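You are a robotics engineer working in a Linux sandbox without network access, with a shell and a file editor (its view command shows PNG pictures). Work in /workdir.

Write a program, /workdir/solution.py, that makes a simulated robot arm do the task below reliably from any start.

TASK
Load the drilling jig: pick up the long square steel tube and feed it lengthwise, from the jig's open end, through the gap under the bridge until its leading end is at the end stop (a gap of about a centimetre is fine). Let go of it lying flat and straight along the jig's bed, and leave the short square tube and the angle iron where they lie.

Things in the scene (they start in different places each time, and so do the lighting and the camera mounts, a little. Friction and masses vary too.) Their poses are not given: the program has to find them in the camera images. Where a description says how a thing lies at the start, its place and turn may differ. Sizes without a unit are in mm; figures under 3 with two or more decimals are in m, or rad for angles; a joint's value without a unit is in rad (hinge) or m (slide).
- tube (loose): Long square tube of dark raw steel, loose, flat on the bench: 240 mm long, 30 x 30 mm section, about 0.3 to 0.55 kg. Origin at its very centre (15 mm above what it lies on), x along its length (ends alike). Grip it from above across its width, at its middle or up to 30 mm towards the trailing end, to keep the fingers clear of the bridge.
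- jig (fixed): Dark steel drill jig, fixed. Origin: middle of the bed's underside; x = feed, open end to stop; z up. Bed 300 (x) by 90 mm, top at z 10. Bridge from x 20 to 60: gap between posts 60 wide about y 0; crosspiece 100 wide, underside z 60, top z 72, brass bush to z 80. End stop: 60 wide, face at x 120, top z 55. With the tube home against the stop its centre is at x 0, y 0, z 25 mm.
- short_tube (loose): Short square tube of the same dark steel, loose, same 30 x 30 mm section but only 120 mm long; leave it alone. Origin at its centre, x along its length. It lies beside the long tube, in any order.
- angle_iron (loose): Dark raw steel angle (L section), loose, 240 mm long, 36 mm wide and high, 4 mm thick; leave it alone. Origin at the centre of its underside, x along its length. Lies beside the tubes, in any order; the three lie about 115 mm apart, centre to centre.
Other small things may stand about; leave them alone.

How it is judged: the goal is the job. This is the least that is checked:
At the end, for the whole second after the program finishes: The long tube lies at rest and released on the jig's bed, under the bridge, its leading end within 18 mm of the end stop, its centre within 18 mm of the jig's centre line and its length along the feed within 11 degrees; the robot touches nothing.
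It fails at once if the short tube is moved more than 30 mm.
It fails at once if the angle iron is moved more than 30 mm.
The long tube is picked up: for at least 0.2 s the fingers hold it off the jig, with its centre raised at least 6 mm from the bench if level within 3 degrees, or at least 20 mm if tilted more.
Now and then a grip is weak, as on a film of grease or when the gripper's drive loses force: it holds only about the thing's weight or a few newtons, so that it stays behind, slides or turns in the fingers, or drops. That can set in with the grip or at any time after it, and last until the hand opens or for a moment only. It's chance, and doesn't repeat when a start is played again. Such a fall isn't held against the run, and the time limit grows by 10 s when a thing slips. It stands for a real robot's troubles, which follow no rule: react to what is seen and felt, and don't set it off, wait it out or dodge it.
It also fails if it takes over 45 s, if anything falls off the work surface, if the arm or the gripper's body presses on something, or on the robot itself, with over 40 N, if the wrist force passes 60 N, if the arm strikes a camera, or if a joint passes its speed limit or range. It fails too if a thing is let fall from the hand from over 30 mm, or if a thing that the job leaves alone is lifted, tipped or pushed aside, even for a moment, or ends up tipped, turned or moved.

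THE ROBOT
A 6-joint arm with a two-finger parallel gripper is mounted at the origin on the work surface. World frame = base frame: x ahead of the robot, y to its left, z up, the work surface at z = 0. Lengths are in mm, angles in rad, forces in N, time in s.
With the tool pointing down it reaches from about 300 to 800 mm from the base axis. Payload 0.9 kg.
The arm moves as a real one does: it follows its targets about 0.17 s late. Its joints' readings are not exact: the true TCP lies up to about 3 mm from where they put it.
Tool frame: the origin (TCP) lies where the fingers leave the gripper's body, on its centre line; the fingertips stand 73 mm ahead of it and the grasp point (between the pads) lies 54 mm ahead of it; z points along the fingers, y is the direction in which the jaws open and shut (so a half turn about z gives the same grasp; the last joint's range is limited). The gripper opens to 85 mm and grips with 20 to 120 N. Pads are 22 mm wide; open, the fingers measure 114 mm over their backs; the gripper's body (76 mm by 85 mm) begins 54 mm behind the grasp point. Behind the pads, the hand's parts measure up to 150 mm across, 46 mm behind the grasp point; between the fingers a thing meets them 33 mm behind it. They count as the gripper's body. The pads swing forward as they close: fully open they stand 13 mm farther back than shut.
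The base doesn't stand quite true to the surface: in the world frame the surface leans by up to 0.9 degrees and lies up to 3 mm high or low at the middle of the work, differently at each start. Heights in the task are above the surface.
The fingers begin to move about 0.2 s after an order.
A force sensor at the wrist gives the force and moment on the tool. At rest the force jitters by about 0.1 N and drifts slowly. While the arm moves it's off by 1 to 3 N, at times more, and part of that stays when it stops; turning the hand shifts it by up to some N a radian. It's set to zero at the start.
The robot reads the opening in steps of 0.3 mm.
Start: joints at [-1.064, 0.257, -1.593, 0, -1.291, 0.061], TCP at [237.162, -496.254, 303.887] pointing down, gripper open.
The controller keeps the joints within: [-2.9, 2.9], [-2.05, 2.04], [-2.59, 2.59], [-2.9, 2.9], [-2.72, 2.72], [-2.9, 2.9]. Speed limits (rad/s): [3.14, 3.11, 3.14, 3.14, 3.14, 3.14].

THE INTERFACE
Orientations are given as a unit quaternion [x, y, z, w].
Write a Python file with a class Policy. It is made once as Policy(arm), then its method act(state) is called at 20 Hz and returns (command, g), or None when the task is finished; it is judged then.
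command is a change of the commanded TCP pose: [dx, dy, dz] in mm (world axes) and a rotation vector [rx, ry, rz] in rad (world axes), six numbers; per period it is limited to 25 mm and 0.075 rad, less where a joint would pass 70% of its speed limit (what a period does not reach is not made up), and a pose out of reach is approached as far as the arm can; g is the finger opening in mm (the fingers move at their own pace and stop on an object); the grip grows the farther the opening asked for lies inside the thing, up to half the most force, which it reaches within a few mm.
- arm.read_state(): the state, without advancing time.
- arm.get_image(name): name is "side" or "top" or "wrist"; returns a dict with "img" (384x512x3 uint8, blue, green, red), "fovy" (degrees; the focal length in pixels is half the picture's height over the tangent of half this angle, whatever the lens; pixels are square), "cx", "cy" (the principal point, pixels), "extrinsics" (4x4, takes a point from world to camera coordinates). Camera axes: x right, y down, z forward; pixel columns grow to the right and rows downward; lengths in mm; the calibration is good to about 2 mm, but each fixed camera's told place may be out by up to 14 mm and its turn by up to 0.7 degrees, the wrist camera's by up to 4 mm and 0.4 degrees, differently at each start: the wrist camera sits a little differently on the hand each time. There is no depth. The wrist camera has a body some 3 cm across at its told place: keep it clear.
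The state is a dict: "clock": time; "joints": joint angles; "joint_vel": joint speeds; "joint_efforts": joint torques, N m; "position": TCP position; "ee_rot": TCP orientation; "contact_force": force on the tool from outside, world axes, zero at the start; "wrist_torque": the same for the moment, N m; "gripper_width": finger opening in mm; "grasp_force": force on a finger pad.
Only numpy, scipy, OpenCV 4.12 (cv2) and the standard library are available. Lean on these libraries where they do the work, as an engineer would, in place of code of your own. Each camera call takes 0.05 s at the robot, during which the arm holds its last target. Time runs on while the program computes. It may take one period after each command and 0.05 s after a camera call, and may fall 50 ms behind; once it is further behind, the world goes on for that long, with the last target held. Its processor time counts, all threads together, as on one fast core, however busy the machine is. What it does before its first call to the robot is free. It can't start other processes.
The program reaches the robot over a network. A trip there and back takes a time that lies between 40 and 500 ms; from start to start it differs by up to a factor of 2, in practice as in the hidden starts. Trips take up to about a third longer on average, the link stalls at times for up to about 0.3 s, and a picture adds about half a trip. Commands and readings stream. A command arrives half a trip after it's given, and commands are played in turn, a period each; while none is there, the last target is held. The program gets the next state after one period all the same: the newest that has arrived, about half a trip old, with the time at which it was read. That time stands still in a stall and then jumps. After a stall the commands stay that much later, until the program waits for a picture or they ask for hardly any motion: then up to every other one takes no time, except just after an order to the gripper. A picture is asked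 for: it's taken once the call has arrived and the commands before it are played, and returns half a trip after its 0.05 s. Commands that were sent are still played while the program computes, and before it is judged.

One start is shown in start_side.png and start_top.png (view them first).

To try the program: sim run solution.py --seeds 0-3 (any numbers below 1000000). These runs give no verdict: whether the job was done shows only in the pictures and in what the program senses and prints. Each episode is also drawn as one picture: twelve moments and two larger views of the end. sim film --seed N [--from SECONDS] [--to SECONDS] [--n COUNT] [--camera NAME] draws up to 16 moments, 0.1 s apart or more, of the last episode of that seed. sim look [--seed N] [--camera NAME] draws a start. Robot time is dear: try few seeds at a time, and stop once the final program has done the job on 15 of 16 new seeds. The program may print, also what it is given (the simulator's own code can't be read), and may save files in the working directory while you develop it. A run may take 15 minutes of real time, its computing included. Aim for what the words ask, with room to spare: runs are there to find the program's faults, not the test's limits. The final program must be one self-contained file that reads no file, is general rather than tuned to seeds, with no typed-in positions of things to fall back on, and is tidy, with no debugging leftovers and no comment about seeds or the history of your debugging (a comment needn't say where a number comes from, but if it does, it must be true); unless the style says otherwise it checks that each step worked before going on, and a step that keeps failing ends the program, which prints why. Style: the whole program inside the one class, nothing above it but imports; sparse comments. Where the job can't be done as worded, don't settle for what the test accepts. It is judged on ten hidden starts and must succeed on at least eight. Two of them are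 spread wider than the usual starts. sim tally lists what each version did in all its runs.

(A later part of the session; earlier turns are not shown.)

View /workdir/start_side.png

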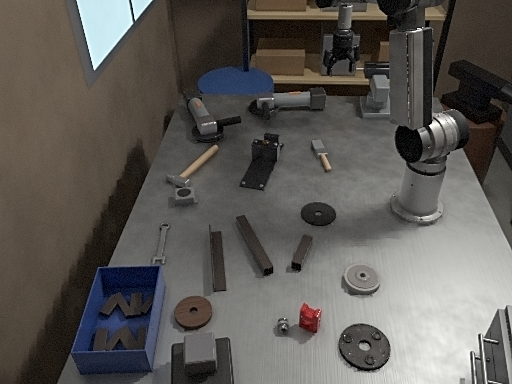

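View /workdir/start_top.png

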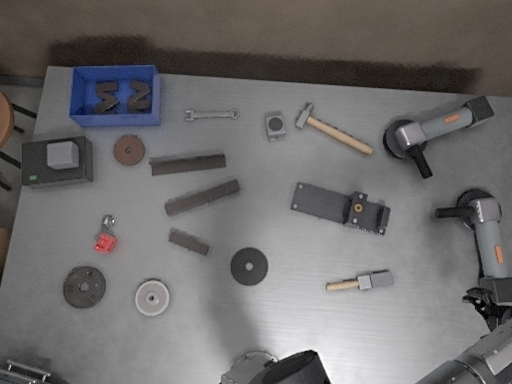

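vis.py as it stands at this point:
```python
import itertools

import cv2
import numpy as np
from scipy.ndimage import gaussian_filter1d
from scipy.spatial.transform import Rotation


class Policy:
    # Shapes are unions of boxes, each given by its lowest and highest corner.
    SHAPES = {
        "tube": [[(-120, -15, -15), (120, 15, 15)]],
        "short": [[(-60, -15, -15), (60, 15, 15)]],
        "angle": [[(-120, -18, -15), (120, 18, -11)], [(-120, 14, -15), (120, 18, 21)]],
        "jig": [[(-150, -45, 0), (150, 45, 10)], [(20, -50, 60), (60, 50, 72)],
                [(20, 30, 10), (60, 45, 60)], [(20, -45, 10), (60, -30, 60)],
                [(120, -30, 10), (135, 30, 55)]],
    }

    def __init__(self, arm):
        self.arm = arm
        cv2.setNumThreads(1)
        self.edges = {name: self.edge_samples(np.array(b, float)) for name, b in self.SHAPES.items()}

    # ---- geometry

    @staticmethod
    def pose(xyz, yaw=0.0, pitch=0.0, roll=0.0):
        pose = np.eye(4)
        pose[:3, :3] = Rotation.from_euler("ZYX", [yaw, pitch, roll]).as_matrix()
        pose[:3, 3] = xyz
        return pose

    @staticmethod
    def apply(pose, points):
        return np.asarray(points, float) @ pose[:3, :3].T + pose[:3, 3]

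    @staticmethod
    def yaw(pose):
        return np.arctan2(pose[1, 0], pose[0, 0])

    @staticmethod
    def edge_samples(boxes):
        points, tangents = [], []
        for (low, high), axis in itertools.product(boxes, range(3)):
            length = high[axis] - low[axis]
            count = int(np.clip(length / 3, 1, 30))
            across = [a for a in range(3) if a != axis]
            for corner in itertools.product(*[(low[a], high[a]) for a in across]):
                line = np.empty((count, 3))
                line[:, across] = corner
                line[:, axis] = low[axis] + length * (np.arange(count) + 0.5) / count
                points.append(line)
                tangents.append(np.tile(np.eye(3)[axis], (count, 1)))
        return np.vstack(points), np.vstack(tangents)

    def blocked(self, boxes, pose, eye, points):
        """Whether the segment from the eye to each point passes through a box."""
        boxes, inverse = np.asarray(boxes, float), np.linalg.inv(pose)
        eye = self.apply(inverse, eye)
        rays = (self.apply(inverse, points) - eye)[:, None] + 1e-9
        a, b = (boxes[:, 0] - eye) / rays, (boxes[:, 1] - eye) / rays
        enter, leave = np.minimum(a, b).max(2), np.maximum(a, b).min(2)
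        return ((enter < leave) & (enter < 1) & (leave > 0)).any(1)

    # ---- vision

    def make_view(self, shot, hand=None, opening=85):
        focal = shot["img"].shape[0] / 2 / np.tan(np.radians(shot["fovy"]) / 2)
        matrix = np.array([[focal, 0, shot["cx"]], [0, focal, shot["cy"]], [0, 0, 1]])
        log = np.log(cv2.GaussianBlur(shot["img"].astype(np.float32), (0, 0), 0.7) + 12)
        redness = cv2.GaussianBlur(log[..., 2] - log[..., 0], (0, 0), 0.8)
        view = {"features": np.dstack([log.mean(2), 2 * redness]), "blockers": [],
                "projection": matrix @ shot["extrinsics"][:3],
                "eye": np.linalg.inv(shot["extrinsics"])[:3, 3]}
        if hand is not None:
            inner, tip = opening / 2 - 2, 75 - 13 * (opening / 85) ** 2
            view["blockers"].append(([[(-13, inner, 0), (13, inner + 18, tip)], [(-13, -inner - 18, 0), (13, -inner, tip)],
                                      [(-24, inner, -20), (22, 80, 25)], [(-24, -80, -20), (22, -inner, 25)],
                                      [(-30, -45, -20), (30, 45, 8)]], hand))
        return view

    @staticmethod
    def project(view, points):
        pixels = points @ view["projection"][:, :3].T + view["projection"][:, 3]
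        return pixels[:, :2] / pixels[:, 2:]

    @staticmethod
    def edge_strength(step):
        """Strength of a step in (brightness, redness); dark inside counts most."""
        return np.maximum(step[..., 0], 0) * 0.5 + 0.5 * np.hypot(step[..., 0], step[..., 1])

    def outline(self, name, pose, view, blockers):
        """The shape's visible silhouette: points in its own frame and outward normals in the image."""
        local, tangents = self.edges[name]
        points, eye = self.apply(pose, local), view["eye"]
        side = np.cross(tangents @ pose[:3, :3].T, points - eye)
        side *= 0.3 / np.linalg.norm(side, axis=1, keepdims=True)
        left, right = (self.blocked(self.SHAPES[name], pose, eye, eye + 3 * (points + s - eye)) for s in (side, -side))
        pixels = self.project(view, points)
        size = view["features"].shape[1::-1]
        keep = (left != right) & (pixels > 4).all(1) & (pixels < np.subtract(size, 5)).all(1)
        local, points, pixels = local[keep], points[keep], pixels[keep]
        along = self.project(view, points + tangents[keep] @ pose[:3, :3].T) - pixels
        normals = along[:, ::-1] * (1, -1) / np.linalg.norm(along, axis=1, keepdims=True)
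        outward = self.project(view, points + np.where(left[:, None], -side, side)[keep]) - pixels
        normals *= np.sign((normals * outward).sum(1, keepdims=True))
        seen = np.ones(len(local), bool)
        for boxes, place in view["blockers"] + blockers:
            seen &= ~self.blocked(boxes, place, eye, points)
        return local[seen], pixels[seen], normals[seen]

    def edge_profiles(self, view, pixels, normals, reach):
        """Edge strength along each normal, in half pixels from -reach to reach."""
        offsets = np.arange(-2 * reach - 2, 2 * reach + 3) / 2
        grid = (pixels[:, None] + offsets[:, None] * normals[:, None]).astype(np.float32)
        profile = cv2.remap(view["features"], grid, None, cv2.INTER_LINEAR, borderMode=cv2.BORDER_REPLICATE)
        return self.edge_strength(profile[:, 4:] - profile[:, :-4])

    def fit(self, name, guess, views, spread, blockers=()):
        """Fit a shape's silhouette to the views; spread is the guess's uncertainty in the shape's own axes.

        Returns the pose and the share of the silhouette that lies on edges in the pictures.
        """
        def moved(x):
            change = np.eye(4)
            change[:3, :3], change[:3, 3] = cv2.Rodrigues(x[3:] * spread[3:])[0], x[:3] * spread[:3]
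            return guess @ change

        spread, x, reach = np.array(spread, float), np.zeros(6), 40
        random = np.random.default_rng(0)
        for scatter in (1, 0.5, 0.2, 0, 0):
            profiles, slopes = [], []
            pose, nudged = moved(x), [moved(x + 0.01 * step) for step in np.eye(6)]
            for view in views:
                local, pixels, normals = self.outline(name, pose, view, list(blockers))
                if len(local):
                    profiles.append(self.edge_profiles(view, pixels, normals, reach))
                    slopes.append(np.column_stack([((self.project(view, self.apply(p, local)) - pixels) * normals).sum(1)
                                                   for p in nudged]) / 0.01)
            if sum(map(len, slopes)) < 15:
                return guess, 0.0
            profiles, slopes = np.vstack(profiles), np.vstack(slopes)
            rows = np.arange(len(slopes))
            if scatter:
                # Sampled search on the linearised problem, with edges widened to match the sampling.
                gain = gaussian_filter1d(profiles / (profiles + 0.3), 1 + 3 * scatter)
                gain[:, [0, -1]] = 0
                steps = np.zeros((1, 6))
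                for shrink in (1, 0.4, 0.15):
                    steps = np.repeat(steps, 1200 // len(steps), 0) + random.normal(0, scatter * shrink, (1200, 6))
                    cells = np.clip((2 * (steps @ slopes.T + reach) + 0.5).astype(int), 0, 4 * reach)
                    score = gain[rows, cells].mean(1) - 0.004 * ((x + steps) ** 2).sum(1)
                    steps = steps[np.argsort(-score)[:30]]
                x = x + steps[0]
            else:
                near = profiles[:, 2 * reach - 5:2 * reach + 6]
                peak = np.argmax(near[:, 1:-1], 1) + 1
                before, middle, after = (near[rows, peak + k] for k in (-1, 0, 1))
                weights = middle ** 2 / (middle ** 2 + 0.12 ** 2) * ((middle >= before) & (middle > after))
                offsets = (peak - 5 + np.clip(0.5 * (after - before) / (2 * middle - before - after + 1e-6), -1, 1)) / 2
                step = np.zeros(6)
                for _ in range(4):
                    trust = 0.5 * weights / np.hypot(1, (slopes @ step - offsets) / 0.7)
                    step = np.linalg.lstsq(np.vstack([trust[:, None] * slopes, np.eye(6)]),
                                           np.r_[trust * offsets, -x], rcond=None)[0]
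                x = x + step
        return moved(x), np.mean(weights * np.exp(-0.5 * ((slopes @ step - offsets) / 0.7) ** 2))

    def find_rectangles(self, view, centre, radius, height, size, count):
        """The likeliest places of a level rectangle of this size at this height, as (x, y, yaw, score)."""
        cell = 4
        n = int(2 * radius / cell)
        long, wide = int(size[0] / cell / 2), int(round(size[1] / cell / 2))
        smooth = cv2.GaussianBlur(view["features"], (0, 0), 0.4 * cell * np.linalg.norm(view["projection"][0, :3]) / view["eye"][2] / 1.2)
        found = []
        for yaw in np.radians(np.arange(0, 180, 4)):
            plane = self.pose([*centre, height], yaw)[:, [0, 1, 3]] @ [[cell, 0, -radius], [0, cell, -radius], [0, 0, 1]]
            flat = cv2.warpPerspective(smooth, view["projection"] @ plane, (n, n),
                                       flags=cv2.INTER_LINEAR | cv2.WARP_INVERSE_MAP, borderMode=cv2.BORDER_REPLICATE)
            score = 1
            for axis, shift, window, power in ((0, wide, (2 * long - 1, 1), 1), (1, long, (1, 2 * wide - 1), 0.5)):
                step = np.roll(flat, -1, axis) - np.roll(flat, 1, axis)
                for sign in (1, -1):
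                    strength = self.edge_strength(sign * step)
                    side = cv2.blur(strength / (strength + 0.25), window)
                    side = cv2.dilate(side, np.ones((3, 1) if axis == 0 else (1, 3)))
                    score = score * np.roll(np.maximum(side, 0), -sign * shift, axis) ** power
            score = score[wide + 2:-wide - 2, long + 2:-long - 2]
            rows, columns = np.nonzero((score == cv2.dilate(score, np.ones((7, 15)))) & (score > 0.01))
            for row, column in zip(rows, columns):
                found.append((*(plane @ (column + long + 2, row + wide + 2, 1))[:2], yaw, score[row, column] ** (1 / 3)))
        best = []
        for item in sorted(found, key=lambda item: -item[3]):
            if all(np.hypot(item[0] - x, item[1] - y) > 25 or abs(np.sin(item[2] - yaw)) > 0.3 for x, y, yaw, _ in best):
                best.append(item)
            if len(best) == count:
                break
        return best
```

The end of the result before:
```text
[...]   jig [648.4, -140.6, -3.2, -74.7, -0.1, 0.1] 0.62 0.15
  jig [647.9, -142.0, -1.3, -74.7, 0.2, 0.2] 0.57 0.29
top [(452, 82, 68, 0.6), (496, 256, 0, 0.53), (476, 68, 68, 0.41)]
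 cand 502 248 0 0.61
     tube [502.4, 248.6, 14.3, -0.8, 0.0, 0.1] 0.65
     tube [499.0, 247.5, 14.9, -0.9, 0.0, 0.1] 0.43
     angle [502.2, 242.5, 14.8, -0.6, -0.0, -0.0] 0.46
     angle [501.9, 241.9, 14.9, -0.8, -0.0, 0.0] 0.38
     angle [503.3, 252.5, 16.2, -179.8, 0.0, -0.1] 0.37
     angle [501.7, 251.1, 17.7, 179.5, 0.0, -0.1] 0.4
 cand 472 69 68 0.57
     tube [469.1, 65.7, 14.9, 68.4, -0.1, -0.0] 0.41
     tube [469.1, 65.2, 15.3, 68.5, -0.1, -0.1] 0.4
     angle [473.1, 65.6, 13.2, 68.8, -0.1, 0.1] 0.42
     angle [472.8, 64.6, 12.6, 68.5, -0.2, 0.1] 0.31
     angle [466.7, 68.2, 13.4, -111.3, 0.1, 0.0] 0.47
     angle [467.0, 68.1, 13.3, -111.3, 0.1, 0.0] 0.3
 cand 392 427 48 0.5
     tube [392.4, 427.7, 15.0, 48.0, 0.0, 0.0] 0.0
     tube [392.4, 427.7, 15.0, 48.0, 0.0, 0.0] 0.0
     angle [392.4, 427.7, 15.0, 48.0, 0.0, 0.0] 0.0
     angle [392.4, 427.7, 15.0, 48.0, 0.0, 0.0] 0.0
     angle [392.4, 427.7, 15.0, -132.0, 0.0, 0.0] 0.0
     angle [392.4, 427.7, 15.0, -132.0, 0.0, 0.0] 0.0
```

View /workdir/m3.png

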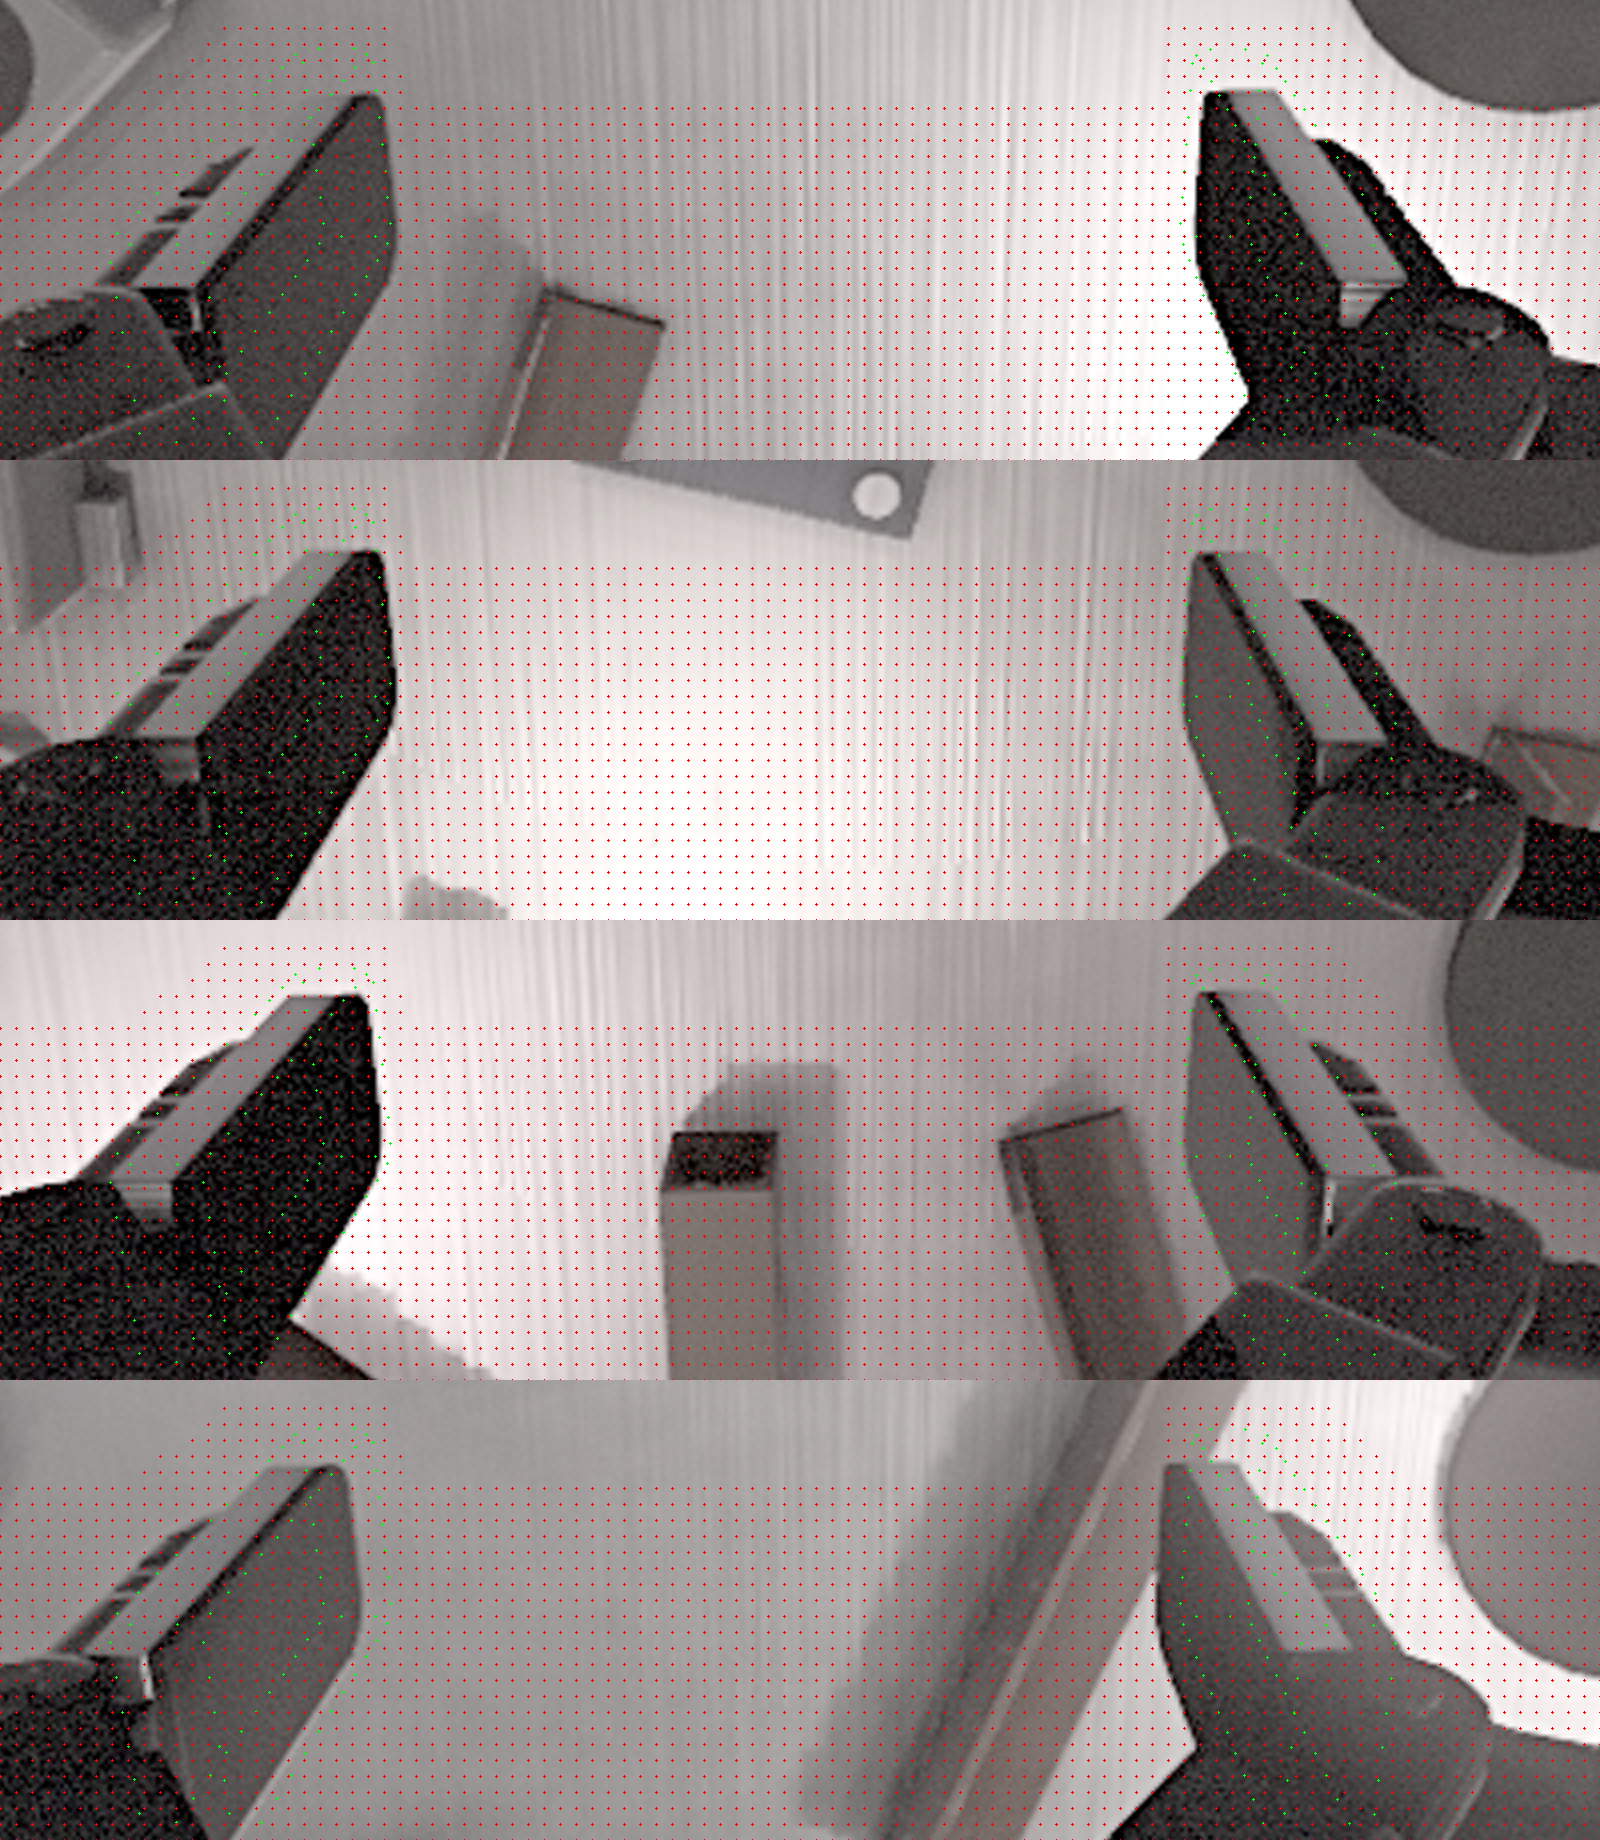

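```bash
cd /workdir; python3 - <<'E'
s=open('vis.py').read()
a=s.index('        log = np.log'); b=s.index('                "projection"')
s=s[:a]+'''        image = cv2.GaussianBlur(shot["img"].astype(np.float32), (0, 0), 0.7) + 12
        grey = image.mean(2)
        redness = cv2.GaussianBlur((image[..., 2] - image[..., 0]) / grey, (0, 0), 0.8)
        view = {"features": np.dstack([grey / cv2.blur(grey, (41, 41)), 2 * redness]), "blockers": [],
'''+s[b:]
s=s.replace('[(-30, -45, -20), (30, 45, 8)]','[(-30, -45, -20), (22, 45, -8)]')
open('vis.py','w').write(s)
E
cat > t4.py <<'E'
exec(open('t2.py').read().split('rows=[]')[0])
out=[]
for f in sorted(glob.glob('data/p1_*')):
    S,L=pickle.load(open(f,'rb')); V=[mk(s) for s in S]
    x,y,a,q=P.find_rectangles(V[0],(550,-150),380,10,(300,90),1)[0]
    J,q=P.fit('jig',P.pose([x,y,0],a+np.pi),V[:1],[6,6,2,.005,.005,.04])
    for vs in (V[2:3],V[3:4],V[2:4]):
        T,q=P.fit('jig',J,vs,[12,12,3,.008,.008,.03]); print(fmt(T),round(q,2))
    for v in V[2:4]:
        v['im']=(255*(v['im']/255.)**.6).astype(np.uint8)
        l,px,n=P.outline('jig',T,v,[]); pr=P.edge_profiles(v,px,n,4); o=(pr.argmax(1)-8)/2
        for p,nn,oo in zip(px,n,o):
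            cv2.line(v['im'],tuple((p*2+.5).round().astype(int)),tuple(((p+nn*oo*5)*2+.5).round().astype(int)),(0,255,0))
    out.append(np.hstack([V[2]['im'][:700,:750],V[3]['im'][:700,:750]]))
cv2.imwrite('m.png',np.vstack(out[1:]))
E
python3 t4.py
```

View /workdir/m.png

```text
[595.2, -251.6, 2.4, -106.9, 0.3, 0.0] 0.55
[596.1, -250.2, 1.3, -106.8, 0.0, 0.0] 0.7
[595.4, -250.9, 0.8, -107.0, 0.5, 0.0] 0.48
[527.6, -114.5, -4.6, -104.4, 0.2, 0.2] 0.57
[527.1, -113.8, -3.0, -104.3, 0.1, -0.0] 0.54
[527.4, -114.1, -3.8, -104.2, 0.4, 0.2] 0.51
[571.4, -270.0, 2.6, -87.5, 0.1, 0.1] 0.46
[574.8, -267.3, 0.3, -88.1, -0.1, 0.0] 0.62
[571.6, -267.4, -2.3, -87.4, -0.2, 0.0] 0.5
[647.7, -142.4, -1.1, -74.6, -0.0, 0.1] 0.6
[648.2, -140.8, -2.7, -74.8, -0.1, 0.1] 0.54
[647.8, -142.0, -1.2, -74.7, 0.2, 0.2] 0.56
```

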